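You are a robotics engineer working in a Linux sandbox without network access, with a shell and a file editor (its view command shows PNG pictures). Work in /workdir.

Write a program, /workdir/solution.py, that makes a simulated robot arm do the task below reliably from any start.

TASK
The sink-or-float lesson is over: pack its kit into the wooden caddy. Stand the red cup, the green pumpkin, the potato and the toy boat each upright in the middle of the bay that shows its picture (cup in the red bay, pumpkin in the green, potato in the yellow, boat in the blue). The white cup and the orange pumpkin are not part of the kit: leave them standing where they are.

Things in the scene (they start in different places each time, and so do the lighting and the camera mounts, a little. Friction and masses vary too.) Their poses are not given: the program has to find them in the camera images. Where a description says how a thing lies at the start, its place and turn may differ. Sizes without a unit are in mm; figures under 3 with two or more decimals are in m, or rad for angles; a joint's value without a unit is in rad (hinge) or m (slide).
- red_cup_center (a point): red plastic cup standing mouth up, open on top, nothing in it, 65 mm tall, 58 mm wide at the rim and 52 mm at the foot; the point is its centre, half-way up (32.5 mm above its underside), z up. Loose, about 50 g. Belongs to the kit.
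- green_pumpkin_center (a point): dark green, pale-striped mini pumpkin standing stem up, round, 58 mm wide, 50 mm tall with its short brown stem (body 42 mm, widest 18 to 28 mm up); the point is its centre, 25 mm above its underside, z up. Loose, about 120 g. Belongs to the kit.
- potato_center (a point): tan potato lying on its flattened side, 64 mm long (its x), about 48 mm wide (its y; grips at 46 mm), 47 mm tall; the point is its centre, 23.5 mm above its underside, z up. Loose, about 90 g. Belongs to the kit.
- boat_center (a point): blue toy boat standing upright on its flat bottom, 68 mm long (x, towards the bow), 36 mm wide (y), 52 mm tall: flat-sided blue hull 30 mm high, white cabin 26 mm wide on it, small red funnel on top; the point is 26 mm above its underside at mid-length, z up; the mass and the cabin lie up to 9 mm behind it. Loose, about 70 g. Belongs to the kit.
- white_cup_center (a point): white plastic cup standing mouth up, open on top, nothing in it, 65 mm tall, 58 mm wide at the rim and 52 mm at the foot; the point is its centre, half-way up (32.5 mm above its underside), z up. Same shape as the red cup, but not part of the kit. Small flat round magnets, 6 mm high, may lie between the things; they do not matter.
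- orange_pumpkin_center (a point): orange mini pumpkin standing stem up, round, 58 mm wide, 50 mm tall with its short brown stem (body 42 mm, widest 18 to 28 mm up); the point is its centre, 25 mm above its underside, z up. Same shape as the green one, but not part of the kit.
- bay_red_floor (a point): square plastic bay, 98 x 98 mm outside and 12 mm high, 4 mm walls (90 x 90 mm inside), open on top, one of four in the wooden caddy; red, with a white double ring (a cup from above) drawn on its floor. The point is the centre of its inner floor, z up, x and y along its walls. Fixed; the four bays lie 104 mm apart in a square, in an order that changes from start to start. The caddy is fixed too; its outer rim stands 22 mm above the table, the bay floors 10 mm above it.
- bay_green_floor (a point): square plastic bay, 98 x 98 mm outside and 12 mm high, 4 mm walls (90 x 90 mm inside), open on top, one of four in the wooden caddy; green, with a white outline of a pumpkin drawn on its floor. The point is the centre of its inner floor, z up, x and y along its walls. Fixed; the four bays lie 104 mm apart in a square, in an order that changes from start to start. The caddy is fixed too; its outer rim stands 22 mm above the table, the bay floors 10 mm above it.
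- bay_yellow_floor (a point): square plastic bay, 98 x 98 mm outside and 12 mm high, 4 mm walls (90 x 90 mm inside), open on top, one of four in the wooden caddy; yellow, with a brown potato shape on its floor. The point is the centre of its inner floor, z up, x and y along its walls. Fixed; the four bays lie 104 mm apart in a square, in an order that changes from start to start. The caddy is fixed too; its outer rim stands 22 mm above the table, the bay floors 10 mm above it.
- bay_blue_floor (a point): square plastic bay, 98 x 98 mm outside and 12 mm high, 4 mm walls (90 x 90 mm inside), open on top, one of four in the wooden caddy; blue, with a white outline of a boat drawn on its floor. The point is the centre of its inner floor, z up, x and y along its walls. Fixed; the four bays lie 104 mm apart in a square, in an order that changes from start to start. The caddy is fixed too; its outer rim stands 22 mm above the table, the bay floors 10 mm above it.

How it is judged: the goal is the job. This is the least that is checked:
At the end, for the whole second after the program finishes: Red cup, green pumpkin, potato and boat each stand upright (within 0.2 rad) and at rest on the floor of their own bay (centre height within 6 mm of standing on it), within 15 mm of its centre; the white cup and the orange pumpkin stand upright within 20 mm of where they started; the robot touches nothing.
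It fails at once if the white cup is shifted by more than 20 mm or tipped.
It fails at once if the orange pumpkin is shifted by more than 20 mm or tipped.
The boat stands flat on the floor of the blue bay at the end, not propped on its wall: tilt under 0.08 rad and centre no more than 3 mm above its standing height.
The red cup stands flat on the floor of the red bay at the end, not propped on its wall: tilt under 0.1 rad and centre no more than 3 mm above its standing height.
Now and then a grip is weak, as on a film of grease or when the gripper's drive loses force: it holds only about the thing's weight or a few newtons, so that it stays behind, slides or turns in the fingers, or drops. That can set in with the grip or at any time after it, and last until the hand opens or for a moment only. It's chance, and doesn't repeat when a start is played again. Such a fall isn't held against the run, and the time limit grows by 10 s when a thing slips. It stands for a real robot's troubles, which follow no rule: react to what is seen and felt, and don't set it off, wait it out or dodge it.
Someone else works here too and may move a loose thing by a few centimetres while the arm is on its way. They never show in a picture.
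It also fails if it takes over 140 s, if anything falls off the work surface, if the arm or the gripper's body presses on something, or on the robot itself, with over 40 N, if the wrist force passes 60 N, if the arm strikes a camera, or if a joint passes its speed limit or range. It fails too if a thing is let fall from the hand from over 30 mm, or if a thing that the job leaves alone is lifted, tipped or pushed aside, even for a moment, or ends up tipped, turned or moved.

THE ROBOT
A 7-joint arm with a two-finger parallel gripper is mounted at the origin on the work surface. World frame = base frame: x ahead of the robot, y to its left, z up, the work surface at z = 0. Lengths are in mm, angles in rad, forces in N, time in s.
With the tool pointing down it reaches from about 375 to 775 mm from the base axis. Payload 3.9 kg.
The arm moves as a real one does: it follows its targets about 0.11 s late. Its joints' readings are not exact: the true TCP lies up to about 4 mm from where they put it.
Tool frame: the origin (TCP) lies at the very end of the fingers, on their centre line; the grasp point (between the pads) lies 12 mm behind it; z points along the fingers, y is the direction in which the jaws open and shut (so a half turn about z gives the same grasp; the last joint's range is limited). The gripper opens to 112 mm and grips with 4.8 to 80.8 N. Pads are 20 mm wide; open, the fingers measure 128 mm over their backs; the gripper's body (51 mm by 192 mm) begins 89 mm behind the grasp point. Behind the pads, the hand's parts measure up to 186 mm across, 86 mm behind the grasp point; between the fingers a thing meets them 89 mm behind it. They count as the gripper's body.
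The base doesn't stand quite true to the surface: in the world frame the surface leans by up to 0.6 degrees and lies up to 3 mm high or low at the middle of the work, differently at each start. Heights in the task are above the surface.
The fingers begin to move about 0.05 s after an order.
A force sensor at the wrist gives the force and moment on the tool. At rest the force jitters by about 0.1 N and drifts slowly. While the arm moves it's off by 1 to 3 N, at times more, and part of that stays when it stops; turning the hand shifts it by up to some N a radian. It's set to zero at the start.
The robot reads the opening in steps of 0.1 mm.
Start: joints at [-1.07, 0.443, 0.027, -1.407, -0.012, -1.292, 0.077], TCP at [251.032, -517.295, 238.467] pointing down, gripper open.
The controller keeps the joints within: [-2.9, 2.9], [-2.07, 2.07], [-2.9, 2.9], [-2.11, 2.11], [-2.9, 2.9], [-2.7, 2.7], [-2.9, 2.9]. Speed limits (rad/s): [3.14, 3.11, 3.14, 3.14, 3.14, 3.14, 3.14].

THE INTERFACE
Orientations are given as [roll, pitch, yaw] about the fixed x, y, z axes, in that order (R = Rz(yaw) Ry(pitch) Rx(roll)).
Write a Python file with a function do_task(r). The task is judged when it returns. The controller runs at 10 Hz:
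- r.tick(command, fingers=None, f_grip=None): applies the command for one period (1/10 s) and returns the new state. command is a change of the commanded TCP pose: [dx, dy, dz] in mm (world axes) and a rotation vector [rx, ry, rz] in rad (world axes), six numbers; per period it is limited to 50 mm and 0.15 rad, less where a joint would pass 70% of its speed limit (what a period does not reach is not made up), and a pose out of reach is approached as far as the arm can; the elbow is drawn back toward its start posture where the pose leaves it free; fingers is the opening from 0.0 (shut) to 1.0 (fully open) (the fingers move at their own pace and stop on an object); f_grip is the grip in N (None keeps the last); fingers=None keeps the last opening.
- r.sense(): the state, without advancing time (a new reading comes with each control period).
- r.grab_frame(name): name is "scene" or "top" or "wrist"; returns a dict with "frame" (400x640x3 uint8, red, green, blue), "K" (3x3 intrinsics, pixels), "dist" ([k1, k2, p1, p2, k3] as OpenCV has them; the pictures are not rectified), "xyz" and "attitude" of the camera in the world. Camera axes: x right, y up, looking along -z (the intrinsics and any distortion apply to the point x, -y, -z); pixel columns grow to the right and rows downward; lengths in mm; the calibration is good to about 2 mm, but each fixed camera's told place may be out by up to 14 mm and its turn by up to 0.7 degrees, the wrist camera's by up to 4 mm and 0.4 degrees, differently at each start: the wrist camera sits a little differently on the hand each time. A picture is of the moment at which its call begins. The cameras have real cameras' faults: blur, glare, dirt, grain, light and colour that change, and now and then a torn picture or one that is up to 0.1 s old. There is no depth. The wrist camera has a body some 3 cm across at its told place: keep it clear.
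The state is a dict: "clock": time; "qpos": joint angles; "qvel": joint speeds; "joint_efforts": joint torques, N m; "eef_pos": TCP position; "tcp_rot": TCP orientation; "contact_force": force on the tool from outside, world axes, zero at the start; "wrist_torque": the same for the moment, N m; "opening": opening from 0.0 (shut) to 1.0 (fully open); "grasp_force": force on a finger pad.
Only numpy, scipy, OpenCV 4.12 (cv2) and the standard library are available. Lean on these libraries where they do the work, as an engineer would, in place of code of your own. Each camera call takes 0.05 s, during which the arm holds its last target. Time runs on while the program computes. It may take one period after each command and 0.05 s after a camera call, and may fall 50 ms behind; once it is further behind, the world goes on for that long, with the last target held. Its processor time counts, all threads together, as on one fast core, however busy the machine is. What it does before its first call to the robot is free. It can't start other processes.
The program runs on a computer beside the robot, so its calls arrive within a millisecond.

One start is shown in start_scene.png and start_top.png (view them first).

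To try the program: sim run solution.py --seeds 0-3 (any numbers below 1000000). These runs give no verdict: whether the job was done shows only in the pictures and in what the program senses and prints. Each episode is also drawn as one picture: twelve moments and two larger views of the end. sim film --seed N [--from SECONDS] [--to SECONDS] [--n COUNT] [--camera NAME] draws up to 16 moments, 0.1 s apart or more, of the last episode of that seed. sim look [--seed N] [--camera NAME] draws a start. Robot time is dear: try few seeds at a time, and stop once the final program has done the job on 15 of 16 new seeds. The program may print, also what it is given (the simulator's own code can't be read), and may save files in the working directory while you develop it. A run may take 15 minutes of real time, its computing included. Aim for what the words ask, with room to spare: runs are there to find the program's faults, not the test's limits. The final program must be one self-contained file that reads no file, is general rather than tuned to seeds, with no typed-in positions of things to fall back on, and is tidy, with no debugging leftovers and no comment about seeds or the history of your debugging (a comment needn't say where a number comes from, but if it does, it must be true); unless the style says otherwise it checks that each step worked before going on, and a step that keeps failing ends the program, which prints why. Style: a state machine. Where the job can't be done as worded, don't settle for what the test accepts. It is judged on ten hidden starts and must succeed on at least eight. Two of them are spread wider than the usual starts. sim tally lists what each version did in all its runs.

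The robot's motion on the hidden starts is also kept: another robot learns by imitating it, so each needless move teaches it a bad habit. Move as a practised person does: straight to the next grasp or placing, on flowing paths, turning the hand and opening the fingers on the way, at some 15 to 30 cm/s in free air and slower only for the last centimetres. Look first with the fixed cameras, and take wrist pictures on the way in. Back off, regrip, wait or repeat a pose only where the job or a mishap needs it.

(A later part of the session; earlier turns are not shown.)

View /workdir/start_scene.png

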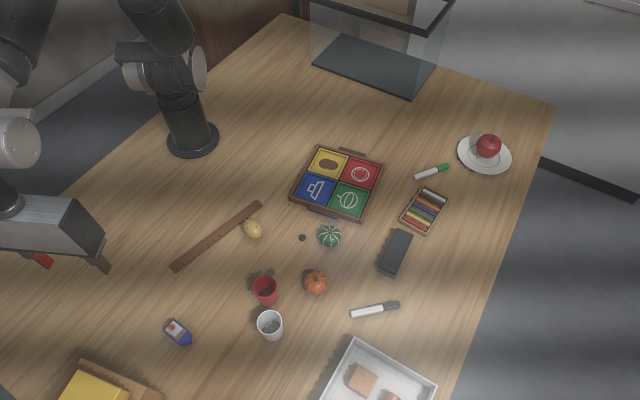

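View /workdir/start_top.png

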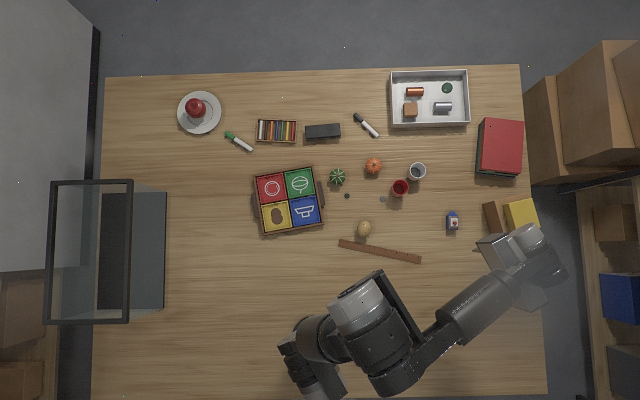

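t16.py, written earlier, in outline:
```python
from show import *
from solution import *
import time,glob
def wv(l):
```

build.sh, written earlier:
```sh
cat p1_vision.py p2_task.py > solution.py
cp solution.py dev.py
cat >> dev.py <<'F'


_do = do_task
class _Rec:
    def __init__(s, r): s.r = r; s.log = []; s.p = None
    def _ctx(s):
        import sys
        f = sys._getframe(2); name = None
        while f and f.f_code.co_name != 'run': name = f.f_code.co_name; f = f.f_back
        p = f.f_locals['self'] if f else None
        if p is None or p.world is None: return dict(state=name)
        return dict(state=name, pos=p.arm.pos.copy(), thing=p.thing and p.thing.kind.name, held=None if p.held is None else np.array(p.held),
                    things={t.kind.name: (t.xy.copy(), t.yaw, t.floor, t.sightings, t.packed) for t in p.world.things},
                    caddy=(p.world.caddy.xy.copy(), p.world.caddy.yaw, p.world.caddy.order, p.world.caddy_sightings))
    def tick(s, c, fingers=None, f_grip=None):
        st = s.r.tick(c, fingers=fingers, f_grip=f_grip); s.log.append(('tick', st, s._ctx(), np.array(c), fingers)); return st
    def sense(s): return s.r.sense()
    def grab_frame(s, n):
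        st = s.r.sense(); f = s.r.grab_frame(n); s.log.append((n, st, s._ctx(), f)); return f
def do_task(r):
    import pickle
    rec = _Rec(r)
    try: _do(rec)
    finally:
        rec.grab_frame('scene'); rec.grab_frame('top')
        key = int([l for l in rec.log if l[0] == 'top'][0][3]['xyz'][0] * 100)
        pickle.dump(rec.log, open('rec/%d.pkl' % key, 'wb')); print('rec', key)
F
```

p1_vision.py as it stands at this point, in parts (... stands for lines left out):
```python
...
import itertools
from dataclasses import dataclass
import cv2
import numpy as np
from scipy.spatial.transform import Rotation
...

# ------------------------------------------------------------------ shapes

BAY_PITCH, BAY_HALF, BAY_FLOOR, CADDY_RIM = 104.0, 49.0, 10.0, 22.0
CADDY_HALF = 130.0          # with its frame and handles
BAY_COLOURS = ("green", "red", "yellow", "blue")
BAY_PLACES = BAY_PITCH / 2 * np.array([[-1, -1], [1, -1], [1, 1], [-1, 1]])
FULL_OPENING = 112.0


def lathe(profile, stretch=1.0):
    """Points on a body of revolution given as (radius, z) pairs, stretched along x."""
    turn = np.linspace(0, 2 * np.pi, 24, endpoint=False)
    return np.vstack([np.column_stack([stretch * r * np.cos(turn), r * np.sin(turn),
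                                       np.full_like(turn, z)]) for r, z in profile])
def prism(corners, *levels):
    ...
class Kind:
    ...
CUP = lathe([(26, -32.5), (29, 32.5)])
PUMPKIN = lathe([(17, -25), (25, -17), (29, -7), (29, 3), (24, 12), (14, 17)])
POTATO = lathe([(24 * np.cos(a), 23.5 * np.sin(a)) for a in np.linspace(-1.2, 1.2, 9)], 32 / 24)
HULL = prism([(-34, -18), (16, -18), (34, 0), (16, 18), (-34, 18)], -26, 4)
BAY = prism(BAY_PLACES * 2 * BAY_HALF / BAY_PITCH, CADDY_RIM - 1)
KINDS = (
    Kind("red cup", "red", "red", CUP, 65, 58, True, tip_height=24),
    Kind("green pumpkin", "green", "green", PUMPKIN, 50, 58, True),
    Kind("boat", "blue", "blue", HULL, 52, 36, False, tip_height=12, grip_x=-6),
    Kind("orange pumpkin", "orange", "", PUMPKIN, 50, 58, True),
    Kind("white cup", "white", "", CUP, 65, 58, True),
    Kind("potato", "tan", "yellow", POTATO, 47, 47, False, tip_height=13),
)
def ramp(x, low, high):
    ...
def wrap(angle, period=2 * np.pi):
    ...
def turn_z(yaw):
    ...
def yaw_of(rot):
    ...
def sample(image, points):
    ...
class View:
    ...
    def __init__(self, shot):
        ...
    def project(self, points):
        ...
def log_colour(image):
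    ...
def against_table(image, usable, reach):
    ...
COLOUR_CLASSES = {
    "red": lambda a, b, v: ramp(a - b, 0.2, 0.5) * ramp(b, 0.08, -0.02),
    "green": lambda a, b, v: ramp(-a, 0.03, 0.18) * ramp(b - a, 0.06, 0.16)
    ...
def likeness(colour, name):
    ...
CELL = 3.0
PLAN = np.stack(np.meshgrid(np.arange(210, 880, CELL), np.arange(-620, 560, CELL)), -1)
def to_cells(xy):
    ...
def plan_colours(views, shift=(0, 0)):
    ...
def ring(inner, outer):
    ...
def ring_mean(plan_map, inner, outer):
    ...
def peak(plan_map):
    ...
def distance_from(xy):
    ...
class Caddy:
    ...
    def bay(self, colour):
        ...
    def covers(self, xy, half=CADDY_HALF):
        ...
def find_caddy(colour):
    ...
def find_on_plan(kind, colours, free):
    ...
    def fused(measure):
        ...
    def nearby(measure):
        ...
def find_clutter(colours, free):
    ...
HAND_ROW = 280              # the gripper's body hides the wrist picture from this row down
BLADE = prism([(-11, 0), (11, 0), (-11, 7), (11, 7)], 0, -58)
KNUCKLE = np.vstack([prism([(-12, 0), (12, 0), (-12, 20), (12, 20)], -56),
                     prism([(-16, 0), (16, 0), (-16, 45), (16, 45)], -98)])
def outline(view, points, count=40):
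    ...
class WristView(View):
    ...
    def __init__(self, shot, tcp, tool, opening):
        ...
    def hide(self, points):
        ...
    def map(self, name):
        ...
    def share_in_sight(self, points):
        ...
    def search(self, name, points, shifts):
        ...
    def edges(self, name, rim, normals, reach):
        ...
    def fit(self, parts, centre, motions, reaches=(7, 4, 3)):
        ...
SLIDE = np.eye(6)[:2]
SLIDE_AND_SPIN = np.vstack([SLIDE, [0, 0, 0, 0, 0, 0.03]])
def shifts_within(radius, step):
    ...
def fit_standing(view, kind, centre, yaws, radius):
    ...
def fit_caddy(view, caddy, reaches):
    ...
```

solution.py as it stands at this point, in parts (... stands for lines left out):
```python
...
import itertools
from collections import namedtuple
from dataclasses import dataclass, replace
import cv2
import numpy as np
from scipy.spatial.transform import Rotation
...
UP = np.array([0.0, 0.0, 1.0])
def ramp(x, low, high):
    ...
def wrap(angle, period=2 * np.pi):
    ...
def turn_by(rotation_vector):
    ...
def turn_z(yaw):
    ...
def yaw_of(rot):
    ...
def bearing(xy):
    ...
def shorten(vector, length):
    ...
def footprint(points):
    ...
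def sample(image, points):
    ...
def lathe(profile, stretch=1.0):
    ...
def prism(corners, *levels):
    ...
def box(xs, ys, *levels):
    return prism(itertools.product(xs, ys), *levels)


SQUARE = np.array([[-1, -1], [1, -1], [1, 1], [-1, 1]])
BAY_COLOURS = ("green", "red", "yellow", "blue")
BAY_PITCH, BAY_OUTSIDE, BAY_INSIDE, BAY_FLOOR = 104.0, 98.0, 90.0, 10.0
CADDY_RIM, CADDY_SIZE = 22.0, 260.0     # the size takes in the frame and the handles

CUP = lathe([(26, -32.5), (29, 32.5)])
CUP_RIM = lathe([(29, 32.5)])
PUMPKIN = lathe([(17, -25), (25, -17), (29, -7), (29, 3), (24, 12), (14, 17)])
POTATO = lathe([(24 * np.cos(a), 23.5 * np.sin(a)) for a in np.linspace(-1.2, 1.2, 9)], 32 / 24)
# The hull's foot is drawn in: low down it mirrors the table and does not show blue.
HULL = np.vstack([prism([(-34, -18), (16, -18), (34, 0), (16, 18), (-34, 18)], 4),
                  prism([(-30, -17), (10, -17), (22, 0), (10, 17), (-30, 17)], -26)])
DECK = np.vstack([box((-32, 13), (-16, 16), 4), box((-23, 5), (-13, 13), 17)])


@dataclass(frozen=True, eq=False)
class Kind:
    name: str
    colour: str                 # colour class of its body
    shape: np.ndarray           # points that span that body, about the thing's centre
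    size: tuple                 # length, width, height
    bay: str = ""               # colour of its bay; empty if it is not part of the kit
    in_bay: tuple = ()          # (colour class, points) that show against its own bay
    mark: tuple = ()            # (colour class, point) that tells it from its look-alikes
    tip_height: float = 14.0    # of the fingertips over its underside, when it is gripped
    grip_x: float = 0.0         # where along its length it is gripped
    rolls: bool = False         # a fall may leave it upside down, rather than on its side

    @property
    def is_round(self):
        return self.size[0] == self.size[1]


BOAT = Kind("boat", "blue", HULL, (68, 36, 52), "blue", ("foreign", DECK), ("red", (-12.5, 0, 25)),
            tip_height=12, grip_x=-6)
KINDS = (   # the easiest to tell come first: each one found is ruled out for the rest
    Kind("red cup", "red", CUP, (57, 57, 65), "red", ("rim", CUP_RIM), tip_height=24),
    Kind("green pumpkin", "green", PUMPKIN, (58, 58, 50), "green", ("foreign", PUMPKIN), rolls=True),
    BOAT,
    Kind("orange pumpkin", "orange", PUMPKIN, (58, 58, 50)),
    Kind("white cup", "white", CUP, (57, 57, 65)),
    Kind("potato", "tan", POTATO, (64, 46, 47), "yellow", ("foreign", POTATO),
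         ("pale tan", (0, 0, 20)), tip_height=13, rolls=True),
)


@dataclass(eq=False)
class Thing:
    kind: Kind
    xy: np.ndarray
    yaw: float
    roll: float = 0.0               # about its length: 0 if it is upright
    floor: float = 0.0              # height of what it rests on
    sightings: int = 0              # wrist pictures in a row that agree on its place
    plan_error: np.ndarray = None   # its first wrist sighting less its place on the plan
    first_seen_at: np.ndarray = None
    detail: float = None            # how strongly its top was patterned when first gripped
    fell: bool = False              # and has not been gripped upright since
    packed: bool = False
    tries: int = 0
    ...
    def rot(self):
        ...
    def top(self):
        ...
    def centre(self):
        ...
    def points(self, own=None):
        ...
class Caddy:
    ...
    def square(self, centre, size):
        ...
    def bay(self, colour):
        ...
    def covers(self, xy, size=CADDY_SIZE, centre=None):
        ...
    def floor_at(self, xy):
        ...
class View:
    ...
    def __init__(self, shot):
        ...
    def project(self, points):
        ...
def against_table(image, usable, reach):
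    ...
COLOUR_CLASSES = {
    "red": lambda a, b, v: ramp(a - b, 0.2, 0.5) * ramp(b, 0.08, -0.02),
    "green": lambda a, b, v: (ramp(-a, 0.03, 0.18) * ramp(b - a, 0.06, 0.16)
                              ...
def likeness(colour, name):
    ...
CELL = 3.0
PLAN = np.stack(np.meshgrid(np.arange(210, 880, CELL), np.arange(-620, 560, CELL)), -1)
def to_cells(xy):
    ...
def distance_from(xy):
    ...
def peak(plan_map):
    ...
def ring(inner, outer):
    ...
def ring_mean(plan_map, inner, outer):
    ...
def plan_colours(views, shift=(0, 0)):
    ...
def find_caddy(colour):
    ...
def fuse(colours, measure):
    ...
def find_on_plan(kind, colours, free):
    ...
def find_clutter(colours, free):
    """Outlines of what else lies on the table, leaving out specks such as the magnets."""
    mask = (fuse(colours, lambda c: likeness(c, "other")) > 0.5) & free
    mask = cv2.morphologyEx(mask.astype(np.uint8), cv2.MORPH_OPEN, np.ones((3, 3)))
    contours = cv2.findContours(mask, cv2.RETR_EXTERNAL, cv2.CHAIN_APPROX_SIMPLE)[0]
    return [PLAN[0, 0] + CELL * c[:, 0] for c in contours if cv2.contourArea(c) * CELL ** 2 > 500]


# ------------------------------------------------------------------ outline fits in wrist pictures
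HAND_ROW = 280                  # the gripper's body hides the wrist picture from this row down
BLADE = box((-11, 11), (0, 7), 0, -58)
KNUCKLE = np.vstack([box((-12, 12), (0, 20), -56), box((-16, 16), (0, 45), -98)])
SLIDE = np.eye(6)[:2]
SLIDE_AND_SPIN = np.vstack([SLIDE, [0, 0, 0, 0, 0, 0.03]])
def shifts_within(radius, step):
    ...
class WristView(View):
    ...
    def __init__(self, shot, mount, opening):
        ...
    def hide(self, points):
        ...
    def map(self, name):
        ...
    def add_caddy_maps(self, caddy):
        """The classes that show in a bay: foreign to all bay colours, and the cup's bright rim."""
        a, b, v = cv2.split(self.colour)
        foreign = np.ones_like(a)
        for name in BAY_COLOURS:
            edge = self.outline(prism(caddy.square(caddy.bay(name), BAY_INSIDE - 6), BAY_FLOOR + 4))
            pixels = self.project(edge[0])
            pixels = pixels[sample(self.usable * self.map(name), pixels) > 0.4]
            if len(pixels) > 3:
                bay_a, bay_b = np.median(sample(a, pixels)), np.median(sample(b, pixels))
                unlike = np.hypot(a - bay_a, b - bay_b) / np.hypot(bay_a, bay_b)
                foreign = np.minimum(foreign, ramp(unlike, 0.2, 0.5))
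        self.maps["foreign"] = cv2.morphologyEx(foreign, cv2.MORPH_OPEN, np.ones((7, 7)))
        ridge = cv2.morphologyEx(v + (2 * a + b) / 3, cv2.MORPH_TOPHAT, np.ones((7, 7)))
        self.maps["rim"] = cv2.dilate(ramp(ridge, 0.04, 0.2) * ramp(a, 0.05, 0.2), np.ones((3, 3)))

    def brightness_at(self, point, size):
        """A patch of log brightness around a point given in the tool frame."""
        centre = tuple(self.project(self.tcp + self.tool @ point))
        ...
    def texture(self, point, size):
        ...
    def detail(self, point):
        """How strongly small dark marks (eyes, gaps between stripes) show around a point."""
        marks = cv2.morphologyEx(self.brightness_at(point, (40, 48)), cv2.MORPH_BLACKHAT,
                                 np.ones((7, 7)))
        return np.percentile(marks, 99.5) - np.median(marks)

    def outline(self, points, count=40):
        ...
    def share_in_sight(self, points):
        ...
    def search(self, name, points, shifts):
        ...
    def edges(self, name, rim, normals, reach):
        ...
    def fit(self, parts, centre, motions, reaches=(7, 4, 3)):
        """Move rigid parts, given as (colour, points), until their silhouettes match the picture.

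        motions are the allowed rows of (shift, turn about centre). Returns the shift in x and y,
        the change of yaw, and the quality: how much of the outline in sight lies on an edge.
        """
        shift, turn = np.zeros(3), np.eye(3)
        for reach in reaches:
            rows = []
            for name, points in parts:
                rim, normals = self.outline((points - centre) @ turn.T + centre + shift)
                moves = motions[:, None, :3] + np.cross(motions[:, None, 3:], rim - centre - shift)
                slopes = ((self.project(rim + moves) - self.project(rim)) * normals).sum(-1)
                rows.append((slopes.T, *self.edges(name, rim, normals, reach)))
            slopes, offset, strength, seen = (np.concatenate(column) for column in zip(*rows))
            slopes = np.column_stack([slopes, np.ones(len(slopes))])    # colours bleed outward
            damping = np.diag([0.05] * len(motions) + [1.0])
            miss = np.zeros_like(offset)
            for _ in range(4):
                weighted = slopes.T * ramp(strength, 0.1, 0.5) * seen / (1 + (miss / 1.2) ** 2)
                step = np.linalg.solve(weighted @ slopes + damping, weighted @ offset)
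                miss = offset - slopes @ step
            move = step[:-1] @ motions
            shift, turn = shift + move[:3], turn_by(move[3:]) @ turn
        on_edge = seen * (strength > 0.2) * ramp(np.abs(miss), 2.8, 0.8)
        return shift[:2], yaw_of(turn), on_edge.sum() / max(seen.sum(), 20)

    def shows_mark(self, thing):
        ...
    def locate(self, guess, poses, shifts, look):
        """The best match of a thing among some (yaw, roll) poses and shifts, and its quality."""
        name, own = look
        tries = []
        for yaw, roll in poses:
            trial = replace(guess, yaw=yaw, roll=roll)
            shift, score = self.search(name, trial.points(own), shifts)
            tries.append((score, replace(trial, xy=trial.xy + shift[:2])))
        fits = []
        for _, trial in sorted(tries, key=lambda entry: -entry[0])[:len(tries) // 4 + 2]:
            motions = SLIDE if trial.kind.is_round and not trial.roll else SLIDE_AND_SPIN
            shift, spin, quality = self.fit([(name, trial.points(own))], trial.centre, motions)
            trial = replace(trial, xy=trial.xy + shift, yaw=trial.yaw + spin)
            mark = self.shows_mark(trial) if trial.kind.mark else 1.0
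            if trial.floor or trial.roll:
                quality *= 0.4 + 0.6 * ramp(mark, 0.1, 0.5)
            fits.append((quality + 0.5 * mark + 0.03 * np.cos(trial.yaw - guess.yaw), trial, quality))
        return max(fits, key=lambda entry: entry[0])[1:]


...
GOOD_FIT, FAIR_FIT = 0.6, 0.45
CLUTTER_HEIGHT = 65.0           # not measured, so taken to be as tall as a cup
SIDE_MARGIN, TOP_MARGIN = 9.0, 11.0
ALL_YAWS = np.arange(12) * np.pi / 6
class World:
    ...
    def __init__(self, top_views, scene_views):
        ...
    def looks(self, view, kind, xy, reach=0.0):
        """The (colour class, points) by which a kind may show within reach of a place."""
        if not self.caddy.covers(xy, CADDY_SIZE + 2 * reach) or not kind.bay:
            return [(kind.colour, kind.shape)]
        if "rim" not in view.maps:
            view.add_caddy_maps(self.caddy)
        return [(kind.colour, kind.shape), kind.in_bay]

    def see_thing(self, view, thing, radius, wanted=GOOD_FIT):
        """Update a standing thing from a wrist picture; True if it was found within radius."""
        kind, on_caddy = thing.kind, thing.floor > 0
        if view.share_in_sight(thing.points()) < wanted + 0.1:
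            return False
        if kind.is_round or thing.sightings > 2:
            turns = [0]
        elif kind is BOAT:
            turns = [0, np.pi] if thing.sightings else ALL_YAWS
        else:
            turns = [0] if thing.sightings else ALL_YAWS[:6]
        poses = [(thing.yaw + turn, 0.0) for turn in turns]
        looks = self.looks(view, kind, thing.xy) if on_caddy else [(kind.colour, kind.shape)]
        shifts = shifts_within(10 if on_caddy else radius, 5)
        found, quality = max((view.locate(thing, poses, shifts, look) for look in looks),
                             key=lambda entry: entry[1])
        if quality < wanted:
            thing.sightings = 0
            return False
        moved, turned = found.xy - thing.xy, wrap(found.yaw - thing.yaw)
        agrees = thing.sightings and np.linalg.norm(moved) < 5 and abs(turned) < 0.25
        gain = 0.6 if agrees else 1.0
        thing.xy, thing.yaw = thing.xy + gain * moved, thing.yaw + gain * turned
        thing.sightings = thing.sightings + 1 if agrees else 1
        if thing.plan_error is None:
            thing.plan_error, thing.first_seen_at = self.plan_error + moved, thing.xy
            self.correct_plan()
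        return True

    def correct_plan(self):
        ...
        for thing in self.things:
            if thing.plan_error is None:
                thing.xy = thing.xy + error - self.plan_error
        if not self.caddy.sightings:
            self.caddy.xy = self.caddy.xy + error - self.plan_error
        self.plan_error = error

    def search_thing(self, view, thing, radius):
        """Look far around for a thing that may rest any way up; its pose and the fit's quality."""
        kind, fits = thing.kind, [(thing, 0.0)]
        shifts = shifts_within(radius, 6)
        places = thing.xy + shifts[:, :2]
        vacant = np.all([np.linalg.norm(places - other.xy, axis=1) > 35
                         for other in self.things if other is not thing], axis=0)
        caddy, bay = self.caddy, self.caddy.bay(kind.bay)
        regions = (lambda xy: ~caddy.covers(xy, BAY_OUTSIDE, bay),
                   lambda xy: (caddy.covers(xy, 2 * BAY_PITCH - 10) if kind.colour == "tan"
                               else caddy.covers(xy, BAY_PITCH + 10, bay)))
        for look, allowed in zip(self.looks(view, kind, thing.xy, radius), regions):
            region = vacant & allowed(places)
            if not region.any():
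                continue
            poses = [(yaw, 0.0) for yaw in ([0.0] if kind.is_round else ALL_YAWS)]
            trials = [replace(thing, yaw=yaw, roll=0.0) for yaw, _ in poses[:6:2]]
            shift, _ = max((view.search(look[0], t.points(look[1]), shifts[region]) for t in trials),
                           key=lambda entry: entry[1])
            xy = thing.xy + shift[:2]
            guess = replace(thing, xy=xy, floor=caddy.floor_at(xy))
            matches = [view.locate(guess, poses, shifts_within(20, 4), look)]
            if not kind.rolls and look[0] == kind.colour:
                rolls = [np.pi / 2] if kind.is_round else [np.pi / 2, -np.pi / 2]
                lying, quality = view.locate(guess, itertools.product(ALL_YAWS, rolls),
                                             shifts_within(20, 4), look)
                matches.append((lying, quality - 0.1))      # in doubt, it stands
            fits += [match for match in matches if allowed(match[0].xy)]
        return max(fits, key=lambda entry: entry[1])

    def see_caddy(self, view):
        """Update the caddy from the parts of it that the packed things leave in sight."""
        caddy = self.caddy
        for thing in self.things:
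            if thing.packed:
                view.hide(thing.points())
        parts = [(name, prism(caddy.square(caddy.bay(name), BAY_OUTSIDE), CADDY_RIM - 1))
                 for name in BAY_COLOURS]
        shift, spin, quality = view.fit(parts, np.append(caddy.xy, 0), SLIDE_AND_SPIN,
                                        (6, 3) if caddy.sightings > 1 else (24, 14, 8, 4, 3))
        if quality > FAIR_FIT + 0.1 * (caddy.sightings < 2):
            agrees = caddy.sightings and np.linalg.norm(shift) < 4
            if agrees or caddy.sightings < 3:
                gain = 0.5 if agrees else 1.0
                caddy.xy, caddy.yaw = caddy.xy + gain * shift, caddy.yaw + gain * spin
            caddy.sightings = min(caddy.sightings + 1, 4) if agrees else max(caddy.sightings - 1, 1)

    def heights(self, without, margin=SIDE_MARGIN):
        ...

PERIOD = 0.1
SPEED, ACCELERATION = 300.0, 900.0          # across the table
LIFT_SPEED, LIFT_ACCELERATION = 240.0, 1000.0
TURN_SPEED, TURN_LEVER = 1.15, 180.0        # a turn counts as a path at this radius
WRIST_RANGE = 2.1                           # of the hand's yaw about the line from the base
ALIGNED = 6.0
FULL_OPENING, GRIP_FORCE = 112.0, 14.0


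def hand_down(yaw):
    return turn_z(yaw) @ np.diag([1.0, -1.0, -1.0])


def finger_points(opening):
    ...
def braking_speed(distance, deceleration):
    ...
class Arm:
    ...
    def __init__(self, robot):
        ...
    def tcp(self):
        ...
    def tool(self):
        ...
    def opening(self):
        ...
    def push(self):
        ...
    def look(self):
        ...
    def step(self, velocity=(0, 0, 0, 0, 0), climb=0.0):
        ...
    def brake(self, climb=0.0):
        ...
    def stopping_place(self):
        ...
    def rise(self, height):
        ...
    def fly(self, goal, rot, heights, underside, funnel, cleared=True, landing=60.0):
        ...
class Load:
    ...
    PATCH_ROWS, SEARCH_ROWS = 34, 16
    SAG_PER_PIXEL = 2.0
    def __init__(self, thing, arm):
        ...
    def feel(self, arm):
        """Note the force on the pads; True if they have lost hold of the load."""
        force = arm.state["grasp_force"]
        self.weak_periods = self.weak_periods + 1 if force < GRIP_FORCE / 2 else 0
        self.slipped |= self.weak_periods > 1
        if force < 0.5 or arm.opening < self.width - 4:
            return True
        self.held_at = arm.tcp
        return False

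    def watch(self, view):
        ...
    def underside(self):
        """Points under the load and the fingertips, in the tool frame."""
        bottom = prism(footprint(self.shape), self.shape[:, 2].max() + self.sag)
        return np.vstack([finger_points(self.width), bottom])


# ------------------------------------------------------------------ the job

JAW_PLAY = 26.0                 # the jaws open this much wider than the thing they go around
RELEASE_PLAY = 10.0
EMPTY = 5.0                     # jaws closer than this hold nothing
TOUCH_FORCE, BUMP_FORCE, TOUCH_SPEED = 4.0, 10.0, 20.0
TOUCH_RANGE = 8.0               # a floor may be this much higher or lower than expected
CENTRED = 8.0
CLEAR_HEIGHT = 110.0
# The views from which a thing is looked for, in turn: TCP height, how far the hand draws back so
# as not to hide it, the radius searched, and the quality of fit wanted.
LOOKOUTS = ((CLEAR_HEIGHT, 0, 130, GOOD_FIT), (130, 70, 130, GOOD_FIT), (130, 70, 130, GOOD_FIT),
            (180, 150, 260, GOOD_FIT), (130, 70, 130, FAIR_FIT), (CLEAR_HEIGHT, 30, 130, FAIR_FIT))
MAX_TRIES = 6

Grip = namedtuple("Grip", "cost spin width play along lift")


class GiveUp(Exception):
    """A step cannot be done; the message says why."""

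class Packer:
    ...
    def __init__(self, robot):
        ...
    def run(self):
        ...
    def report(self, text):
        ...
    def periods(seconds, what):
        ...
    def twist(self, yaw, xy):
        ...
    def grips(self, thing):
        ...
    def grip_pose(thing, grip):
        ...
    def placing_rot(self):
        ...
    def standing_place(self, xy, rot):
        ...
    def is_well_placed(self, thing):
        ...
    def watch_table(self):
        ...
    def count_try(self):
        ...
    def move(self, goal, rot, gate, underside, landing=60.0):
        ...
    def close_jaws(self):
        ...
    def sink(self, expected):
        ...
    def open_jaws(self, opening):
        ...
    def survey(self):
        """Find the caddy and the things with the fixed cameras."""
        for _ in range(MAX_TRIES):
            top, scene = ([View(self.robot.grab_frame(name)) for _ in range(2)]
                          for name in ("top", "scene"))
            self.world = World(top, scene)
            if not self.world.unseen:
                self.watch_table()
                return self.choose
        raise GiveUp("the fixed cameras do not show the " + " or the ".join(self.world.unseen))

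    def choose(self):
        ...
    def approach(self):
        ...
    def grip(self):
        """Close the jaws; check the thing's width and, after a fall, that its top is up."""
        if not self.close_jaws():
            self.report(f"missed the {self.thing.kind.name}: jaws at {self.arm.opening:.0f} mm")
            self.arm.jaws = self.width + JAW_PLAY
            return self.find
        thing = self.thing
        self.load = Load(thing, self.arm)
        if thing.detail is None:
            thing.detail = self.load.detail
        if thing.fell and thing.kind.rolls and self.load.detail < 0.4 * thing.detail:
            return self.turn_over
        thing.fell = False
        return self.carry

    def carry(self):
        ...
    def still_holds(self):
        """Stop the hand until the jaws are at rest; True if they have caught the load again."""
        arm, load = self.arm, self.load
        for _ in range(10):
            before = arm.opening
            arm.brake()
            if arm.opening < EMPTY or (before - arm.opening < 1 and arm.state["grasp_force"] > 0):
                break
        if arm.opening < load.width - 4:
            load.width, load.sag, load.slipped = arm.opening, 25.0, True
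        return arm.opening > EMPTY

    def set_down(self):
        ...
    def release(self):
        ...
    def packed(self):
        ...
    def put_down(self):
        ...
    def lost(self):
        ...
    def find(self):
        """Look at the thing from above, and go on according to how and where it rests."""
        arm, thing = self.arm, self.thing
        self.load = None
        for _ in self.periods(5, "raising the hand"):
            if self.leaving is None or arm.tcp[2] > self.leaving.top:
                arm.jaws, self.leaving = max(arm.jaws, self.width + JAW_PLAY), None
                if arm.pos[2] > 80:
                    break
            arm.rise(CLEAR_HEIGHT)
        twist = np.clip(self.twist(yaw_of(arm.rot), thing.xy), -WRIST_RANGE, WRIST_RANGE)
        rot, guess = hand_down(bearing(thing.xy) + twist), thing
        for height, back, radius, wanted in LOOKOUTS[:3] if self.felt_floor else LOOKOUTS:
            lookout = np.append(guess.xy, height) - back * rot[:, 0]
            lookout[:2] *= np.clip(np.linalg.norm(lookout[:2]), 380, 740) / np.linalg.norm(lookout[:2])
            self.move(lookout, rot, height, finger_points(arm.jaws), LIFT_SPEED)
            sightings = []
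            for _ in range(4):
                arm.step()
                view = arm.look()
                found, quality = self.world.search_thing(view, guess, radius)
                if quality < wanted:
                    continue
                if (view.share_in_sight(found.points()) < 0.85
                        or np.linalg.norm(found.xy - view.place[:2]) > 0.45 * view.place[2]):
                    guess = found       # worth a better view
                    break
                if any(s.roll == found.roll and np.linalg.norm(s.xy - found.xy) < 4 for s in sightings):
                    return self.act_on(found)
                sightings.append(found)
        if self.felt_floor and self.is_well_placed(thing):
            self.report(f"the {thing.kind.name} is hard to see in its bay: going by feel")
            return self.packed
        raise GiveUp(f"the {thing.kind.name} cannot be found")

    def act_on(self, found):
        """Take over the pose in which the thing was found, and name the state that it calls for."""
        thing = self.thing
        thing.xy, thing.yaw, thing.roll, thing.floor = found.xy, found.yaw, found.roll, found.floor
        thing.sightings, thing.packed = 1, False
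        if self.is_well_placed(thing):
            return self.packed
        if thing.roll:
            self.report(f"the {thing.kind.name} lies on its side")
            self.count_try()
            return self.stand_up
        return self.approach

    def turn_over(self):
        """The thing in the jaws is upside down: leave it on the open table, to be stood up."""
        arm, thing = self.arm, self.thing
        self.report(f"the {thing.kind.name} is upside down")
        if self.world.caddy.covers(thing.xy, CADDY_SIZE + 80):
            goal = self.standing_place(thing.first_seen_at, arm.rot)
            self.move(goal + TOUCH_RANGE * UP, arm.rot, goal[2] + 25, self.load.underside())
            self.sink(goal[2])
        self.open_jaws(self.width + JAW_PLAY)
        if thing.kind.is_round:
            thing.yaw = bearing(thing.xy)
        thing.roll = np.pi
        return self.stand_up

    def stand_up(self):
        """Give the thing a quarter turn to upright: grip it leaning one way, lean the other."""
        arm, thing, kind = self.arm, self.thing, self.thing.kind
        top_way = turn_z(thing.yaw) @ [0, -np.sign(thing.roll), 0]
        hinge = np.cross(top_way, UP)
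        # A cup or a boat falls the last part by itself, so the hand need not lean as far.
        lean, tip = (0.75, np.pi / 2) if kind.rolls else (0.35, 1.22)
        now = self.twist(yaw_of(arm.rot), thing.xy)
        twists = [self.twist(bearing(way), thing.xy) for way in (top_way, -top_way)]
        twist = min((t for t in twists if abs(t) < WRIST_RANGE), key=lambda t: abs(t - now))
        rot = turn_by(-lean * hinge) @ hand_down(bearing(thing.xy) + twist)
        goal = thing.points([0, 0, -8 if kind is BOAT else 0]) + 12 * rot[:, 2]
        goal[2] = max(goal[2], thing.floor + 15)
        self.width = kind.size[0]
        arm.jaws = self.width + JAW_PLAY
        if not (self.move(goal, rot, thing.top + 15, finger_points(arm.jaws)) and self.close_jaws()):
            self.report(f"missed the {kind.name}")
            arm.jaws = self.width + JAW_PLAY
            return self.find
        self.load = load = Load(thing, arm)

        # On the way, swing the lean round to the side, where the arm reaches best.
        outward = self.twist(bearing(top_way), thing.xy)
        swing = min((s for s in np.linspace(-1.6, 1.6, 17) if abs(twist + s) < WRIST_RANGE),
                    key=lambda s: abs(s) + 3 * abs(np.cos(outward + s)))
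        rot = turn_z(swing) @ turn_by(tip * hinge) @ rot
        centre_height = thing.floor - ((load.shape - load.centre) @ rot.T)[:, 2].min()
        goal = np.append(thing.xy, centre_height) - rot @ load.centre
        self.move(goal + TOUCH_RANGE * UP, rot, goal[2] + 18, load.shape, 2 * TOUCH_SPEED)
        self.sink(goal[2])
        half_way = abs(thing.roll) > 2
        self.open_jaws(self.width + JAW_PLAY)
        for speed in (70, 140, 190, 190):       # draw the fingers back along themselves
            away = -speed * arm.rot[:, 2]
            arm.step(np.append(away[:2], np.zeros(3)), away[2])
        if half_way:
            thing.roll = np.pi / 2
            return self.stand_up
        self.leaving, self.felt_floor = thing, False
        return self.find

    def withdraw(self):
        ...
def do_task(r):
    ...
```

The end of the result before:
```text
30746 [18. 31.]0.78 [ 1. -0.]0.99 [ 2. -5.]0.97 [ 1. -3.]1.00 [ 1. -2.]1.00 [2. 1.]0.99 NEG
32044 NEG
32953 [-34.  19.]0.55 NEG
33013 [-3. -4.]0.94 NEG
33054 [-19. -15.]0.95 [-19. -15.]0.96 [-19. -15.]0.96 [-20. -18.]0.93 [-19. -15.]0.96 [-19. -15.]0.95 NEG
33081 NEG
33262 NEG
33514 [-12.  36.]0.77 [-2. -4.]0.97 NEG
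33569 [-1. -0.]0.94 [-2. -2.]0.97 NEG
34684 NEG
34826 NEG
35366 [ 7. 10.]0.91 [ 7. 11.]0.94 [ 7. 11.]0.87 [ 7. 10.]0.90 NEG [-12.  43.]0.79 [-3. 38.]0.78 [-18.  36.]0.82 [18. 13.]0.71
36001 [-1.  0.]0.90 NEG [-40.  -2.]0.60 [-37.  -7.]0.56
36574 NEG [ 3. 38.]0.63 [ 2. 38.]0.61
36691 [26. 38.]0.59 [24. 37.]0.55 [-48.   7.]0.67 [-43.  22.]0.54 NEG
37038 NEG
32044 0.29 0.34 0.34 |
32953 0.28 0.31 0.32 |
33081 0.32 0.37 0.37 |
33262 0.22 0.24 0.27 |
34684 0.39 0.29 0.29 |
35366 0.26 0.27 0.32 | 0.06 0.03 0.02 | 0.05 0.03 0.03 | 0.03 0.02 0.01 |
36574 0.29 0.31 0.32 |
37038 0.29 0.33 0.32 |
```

```bash
cd /workdir; cat > t21.py <<'E'
from t16 import *
STEM=lathe([(5,19),(4.5,25)]); ims=[]
for k in KEYS:
    log=load(k); W=[l for l in log if l[0]=='wrist' and 'things' in l[2]]; o=[];n=[]
    w=world(log,W[-1]); t=w.things[1]; t.xy=w.caddy.bay('green'); t.floor=10; im=None
    for l in W+[(x[0],x[1],W[-1][2],x[3]) for x in log[-4:-2] if x[0]=='wrist']:
        if l[2]['state']=='carry' or l[1]['eef_pos'][2]<70: continue
        v=wv(l)
        if v.share_in_sight(t.points())<.9 or np.linalg.norm(v.place[:2]-t.xy)>130: continue
        a,b,vv=cv2.split(v.colour)
        m=cv2.morphologyEx(ramp(a,-0.25,-0.1)*ramp(vv,0.05,-0.15),cv2.MORPH_OPEN,np.ones((4,4)))
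        v.maps['stem']=m*ramp(cv2.blur(v.map('green'),(31,31)),.45,.6)
        s,sc=v.search('stem',t.points(STEM),shifts_within(42,6)); f,q=v.locate(replace(t,xy=t.xy+s[:2]),[(0,0)],shifts_within(12,4),('stem',STEM))
        pos=l[2]['things']['green pumpkin'][4] or l[2]['thing']=='green pumpkin'
        (o if pos else n).append('%s%.2f'%((f.xy-t.xy).round(),q))
        if pos:
            p=tuple(v.project(t.centre)); im=np.vstack([cv2.getRectSubPix(v.image,(90,90),p),np.repeat(cv2.getRectSubPix((v.maps['stem']*255).astype(np.uint8),(90,90),p)[...,None],3,2)])
    if im is not None: ims.append(im)
    print(k,*o[::max(len(o)//5,1)],'NEG',*n[:4])
cv2.imwrite('m.png',cv2.resize(np.hstack(ims),None,fx=1.4,fy=1.4)[...,::-1])
E
python3 t21.py
```

View /workdir/m.png

```text
30746 [ 36. -13.]0.83 [-1. -2.]1.00 [ 2. -6.]0.99 [ 1. -5.]1.00 [ 0. -4.]1.00 [ 1. -0.]1.00 [-2. -3.]1.00 NEG
32044 [ 0. -3.]1.00 [ 0. -3.]1.00 NEG
32953 [-36. -12.]0.00 NEG
33013 [-4. -3.]1.00 NEG
33054 [-21. -15.]1.00 [-20. -14.]1.00 [-20. -15.]0.99 [-21. -17.]1.00 [-20. -15.]1.00 [-20. -15.]1.00 NEG
33081 [4. 2.]1.00 [4. 1.]1.00 NEG
33262 [1. 3.]0.99 [1. 3.]1.00 NEG
33514 [-1.  2.]0.98 [-4. -4.]1.00 [-3. -4.]1.00 [-3. -4.]1.00 NEG
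33569 [-2.  1.]1.00 [-3. -3.]1.00 [-3. -3.]1.00 NEG
34684 NEG
34826 NEG
35366 [6. 9.]1.00 [ 6. 10.]1.00 [ 5. 10.]1.00 [6. 9.]1.00 [ 8. 15.]0.98 [ 8. 16.]0.99 NEG [-42.  12.]0.00 [-44. -16.]0.00 [45.  1.]0.47 [-36. -18.]0.00
36001 [ 1. -2.]1.00 [ 1. -2.]1.00 NEG [-39.  21.]0.46 [-33.   4.]0.66
36574 NEG [31. -4.]0.42 [30. -6.]0.57
36691 [-14.  35.]0.71 [28. 31.]0.70 [11. 30.]0.63 [31. 28.]0.15 NEG
37038 [-1. -3.]1.00 [-1. -3.]0.98 NEG
```

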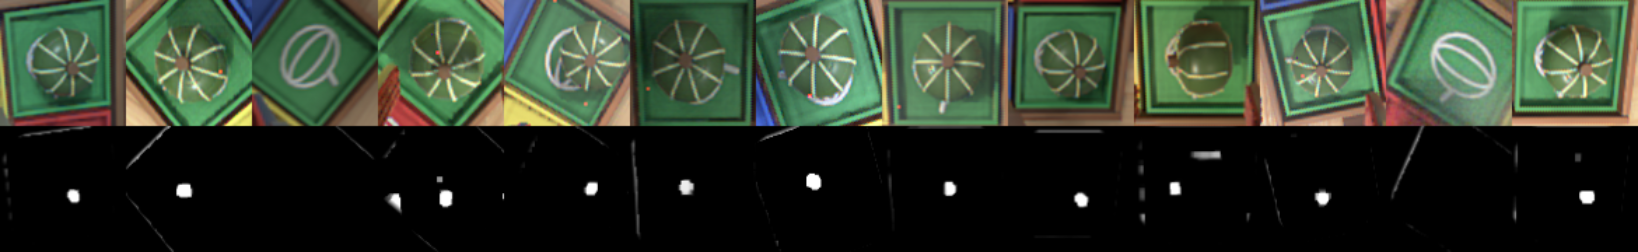

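```bash
cd /workdir; python3 - <<'E'
s=open('solution.py').read()
def R(a,b):
    global s
    assert s.count(a)==1,a
    s=s.replace(a,b)
def B(a,b,new):
    global s
    i=s.index(a); j=s.index(b,i); s=s[:i]+new+s[j:]
R("POTATO = lathe(","STEM = lathe([(5, 19), (4.5, 25)])\nPOTATO = lathe(")
R("    in_bay: tuple = ()          # (colour class, points) that show against its own bay","    in_bay: tuple = ()          # each (colour class, points) that shows against its own bay")
B("BOAT = Kind(","@dataclass(eq=False)\nclass Thing",'''BOAT = Kind("boat", "blue", HULL, (68, 36, 52), bay="blue", in_bay=(("foreign", DECK),),
            mark=("red", (-12.5, 0, 25)), tip_height=12, grip_x=-6)
KINDS = (   # the easiest to tell come first: each one found is ruled out for the rest
    Kind("red cup", "red", CUP, (57, 57, 65), bay="red", in_bay=(("rim", CUP_RIM),), tip_height=24),
    Kind("green pumpkin", "green", PUMPKIN, (58, 58, 50), bay="green",
         in_bay=(("foreign", PUMPKIN), ("stem", STEM)), rolls=True),
    BOAT,
    Kind("orange pumpkin", "orange", PUMPKIN, (58, 58, 50)),
    Kind("white cup", "white", CUP, (57, 57, 65)),
    Kind("potato", "tan", POTATO, (64, 46, 47), bay="yellow", in_bay=(("foreign", POTATO),),
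         mark=("pale tan", (0, 0, 20)), tip_height=13, rolls=True),
)


''')
R("# a fall may leave it upside down, rather than on its side","# a fall may turn it over without much change to its outline")
R('''        """The classes that show in a bay: foreign to all bay colours, and the cup's bright rim."""''','''        """The classes that show in a bay: foreign to all bay colours, cup rim, pumpkin stem."""''')
R('''np.ones((3, 3)))

    def brightness_at''','''np.ones((3, 3)))
        brown = ramp(a, -0.25, -0.1) * ramp(v, 0.05, -0.15)
        amid_green = ramp(cv2.blur(self.map("green"), (31, 31)), 0.45, 0.6)
        self.maps["stem"] = cv2.morphologyEx(brown, cv2.MORPH_OPEN, np.ones((4, 4))) * amid_green

    def brightness_at''')
R('''self.brightness_at(point, (40, 48)), cv2.MORPH_BLACKHAT,
                                 np.ones((7, 7)))''','''self.brightness_at(point, (40, 58)), cv2.MORPH_BLACKHAT,
                                 np.ones((7, 7)))[5:-5, 5:-5]''')
R('''            mark = self.shows_mark(trial) if''','''            if name == "stem":      # so small an outline counts only if it fits all round
                quality = 0.75 * quality ** 4
            mark = self.shows_mark(trial) if''')
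R("return [(kind.colour, kind.shape), kind.in_bay]","return [(kind.colour, kind.shape), *kind.in_bay]")
B("    def search_thing(","    def see_caddy",'''    def may_show(self, kind, name, xy):
        """Whether a kind that rests at some places can be told there by a colour class."""
        caddy, bay = self.caddy, self.caddy.bay(kind.bay)
        if name == kind.colour:
            return ~caddy.covers(xy, BAY_OUTSIDE, bay)
        if kind.colour == "tan":
            return caddy.covers(xy, 2 * BAY_PITCH - 10)
        return caddy.covers(xy, BAY_PITCH + 10, bay)

    def search_thing(self, view, thing, radius):
        """Look far around for a thing that may rest any way up; its pose and the fit's quality."""
        kind, fits = thing.kind, [(thing, 0.0)]
        shifts, near = shifts_within(radius, 6), shifts_within(20, 4)
        places = thing.xy + shifts[:, :2]
        vacant = np.all([np.linalg.norm(places - other.xy, axis=1) > 35
                         for other in self.things if other.kind is not kind], axis=0)
        standing = [(yaw, 0.0) for yaw in ([thing.yaw] if kind.is_round else ALL_YAWS)]
        lying = list(itertools.product(ALL_YAWS, [np.pi / 2, -np.pi / 2][:1 + (kind is BOAT)]))
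        for name, own in self.looks(view, kind, thing.xy, radius):
            region = vacant & self.may_show(kind, name, places)
            if not region.any():
                continue
            trials = [replace(thing, yaw=yaw, roll=roll) for yaw, roll in standing[:6:2]]
            shift, _ = max((view.search(name, t.points(own), shifts[region]) for t in trials),
                           key=lambda entry: entry[1])
            xy = thing.xy + shift[:2]
            guess = replace(thing, xy=xy, floor=self.caddy.floor_at(xy))
            matches = [view.locate(guess, standing, near, (name, own))]
            if name == kind.colour != "tan":        # the potato's outline is alike any way up
                on_side, quality = view.locate(guess, lying, near, (name, own))
                matches.append((on_side, quality - 0.1))        # in doubt, it stands
            fits += [match for match in matches if self.may_show(kind, name, match[0].xy)]
        return max(fits, key=lambda entry: entry[1])

''')
R("moved, turned = found.xy - thing.xy, wrap(found.yaw - thing.yaw)","moved, turned = found.xy - thing.xy, wrap(found.yaw - thing.yaw, kind.yaw_period)")
R('''        return self.size[0] == self.size[1]
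''','''        return self.size[0] == self.size[1]

    @property
    def yaw_period(self):
        """The turn after which its outline is the same again, however it rests."""
        return np.pi if self.rolls else 2 * np.pi
''')
R("    fell: bool = False              # and has not been gripped upright since\n","    fell: bool = False              # and has not been gripped upright since\n    top_is_down: bool = False       # as its pattern showed in the last grip\n")
R('''        thing.xy, thing.yaw, thing.roll, thing.floor = found.xy, found.yaw, found.roll, found.floor
        thing.sightings, thing.packed = 1, False
''','''        thing.xy, thing.roll, thing.floor = found.xy, found.roll, found.floor
        thing.yaw += wrap(found.yaw - thing.yaw, thing.kind.yaw_period)
        thing.sightings, thing.packed = 1, False
''')
R('''        if thing.roll:
            self.report(f"the {thing.kind.name} lies on its side")
            self.count_try()
            return self.stand_up
        return self.approach
''','''        return self.stand_up if thing.roll or thing.top_is_down else self.approach
''')
B("    def turn_over(self)","        hinge = np.cross",'''    def set_aside(self):
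        """The thing in the jaws is not upright: leave it on the open table, to be stood up."""
        arm, thing = self.arm, self.thing
        if self.world.caddy.covers(thing.xy, CADDY_SIZE + 80):
            goal = self.standing_place(thing.first_seen_at, arm.rot)
            self.move(goal + TOUCH_RANGE * UP, arm.rot, goal[2] + 25, self.load.underside())
            self.sink(goal[2])
        self.open_jaws(self.width + JAW_PLAY)
        if thing.kind.is_round:
            thing.yaw = bearing(thing.xy)
        thing.top_is_down, self.leaving = True, thing
        return self.find

    def stand_up(self):
        """Give the thing a quarter turn: grip it with the hand leaning, and lean the other way.

        Where its top does not show, each quarter turn goes the same way, until the top is up.
        """
        arm, thing, kind = self.arm, self.thing, self.thing.kind
        self.report(f"the {kind.name} is not upright: giving it a quarter turn")
        self.count_try()
        thing.top_is_down, thing.fell = False, True
        top_way = turn_z(thing.yaw) @ [0, 1 if thing.roll < 0 else -1, 0]
''')
R("        half_way = abs(thing.roll) > 2\n","")
R('''        if half_way:
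            thing.roll = np.pi / 2
            return self.stand_up
''','')
R("return self.turn_over","return self.set_aside")
R("MAX_TRIES = 6","MAX_TRIES = 9")
R("        for _ in range(MAX_TRIES):\n            top, scene","        for _ in range(4):\n            top, scene")
R('''            arm.brake()
            if arm.opening < EMPTY or (before - arm.opening < 1 and arm.state["grasp_force"] > 0):
                break
        if arm.opening < load.width - 4:
            load.width, load.sag, load.slipped = arm.opening, 25.0, True
''','''            arm.brake(50.0 if arm.push > TOUCH_FORCE else 0.0)
            caught = before - arm.opening < 1 and arm.state["grasp_force"] > HOLD_FORCE
            if arm.opening < EMPTY or caught:
                break
        if arm.opening < load.width - 4:
            load.width, load.sag, load.slipped, self.thing.fell = arm.opening, 25.0, True, True
''')
R("if force < 0.5 or","if force < HOLD_FORCE or")
R("FULL_OPENING, GRIP_FORCE = 112.0, 14.0","FULL_OPENING = 112.0\nGRIP_FORCE, HOLD_FORCE = 14.0, 0.5          # as ordered; the least that means contact")
B("# The views from which","MAX_TRIES",'''# The views from which a thing is looked for, in turn: TCP height, how far the hand draws back so
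# as not to hide it, its greatest twist, the radius searched, and the quality of fit wanted.
LOOKOUTS = ((CLEAR_HEIGHT, 0, WRIST_RANGE, 130, GOOD_FIT), (130, 60, WRIST_RANGE, 130, GOOD_FIT),
            (140, 70, 0.8, 160, GOOD_FIT), (200, 150, 0.0, 300, GOOD_FIT),
            (130, 70, 0.0, 130, FAIR_FIT), (CLEAR_HEIGHT, 30, 0.0, 130, FAIR_FIT))
''')
R('''        twist = np.clip(self.twist(yaw_of(arm.rot), thing.xy), -WRIST_RANGE, WRIST_RANGE)
        rot, guess = hand_down(bearing(thing.xy) + twist), thing
        for height, back, radius, wanted in LOOKOUTS[:3] if self.felt_floor else LOOKOUTS:
''','''        guess = thing
        for height, back, most_twist, radius, wanted in LOOKOUTS[:2] if self.felt_floor else LOOKOUTS:
            twist = np.clip(self.twist(yaw_of(arm.rot), guess.xy), -most_twist, most_twist)
            rot = hand_down(bearing(guess.xy) + twist)
''')
R('''        if self.felt_floor and self.is_well_placed(thing):
            self.report(f"the {thing.kind.name} is hard to see in its bay: going by feel")
            return self.packed
''','''        if self.felt_floor and self.is_well_placed(thing):
            self.report(f"the {thing.kind.name} is hard to see in its bay: going by feel")
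            return self.packed
        if self.felt_floor:
            return self.approach
''')
R("load.detail < 0.4 * thing.detail","load.detail < 0.45 * thing.detail")
open('solution.py','w').write(s)
E
echo "{'potato':300,'green pumpkin':110}" > drop.txt; bash build.sh; sim run devdrop.py --seeds 16-18
```

```text
seed 16: ran (32.33 s, 0.08 s of it while the program computed)
  peaks (forces smoothed over 0.04 s; joint_speed as a share of its limit): {'wrist_N': 27.06, 'joint_speed': 0.34}; upsets: ['red_cup was moved 20 mm at 1.5 s']
  printed:
       [forced drop green pumpkin [517.  29.  75.] ]
      5.6 s  the green pumpkin has slipped from the fingers
      9.6 s  the green pumpkin stands in the green bay
       [forced drop potato [649. -38.  14.] ]
     12.9 s  the grip on the potato is failing: putting it down
     18.0 s  the potato stands in the yellow bay
     23.8 s  the boat stands in the blue bay
     30.3 s  the red cup stands in the red bay
     30.8 s  the kit is packed
    rec 33054
seed 17: ran (57.24 s, 0.09 s of it while the program computed)
  peaks (forces smoothed over 0.04 s; joint_speed as a share of its limit): {'wrist_N': 39.11, 'joint_speed': 0.44}
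  printed:
      6.7 s  the red cup stands in the red bay
       [forced drop potato [654. -25.  88.] ]
     11.1 s  the potato has slipped from the fingers
     16.0 s  the potato is not upright: giving it a quarter turn
     27.0 s  the potato is not upright: giving it a quarter turn
     39.6 s  the potato stands in the yellow bay
     45.8 s  the boat stands in the blue bay
       [forced drop green pumpkin [551.  72.  61.] ]
     51.6 s  the green pumpkin may have shifted: checking it from above
     55.1 s  the green pumpkin stands in the green bay
     55.7 s  the kit is packed
    rec 35366
seed 18: stopped at 22.11 s: the force at the wrist passed 60 N (22.11 s, 0.11 s of it while the program computed)
  peaks (forces smoothed over 0.04 s; joint_speed as a share of its limit): {'wrist_N': 62.43, 'joint_speed': 0.7}; upsets: ['red_cup was moved 35 mm at 1.4 s']
  printed:
       [forced drop potato [496.  32.  77.] ]
      5.6 s  the potato has slipped from the fingers
     11.1 s  the potato is not upright: giving it a quarter turn
seed 16 drawn, picture: /workdir/pics/film_40_16.png
seed 17 drawn, picture: /workdir/pics/film_40_17.png
seed 18 drawn, picture: /workdir/pics/film_40_18.png
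3 run
```

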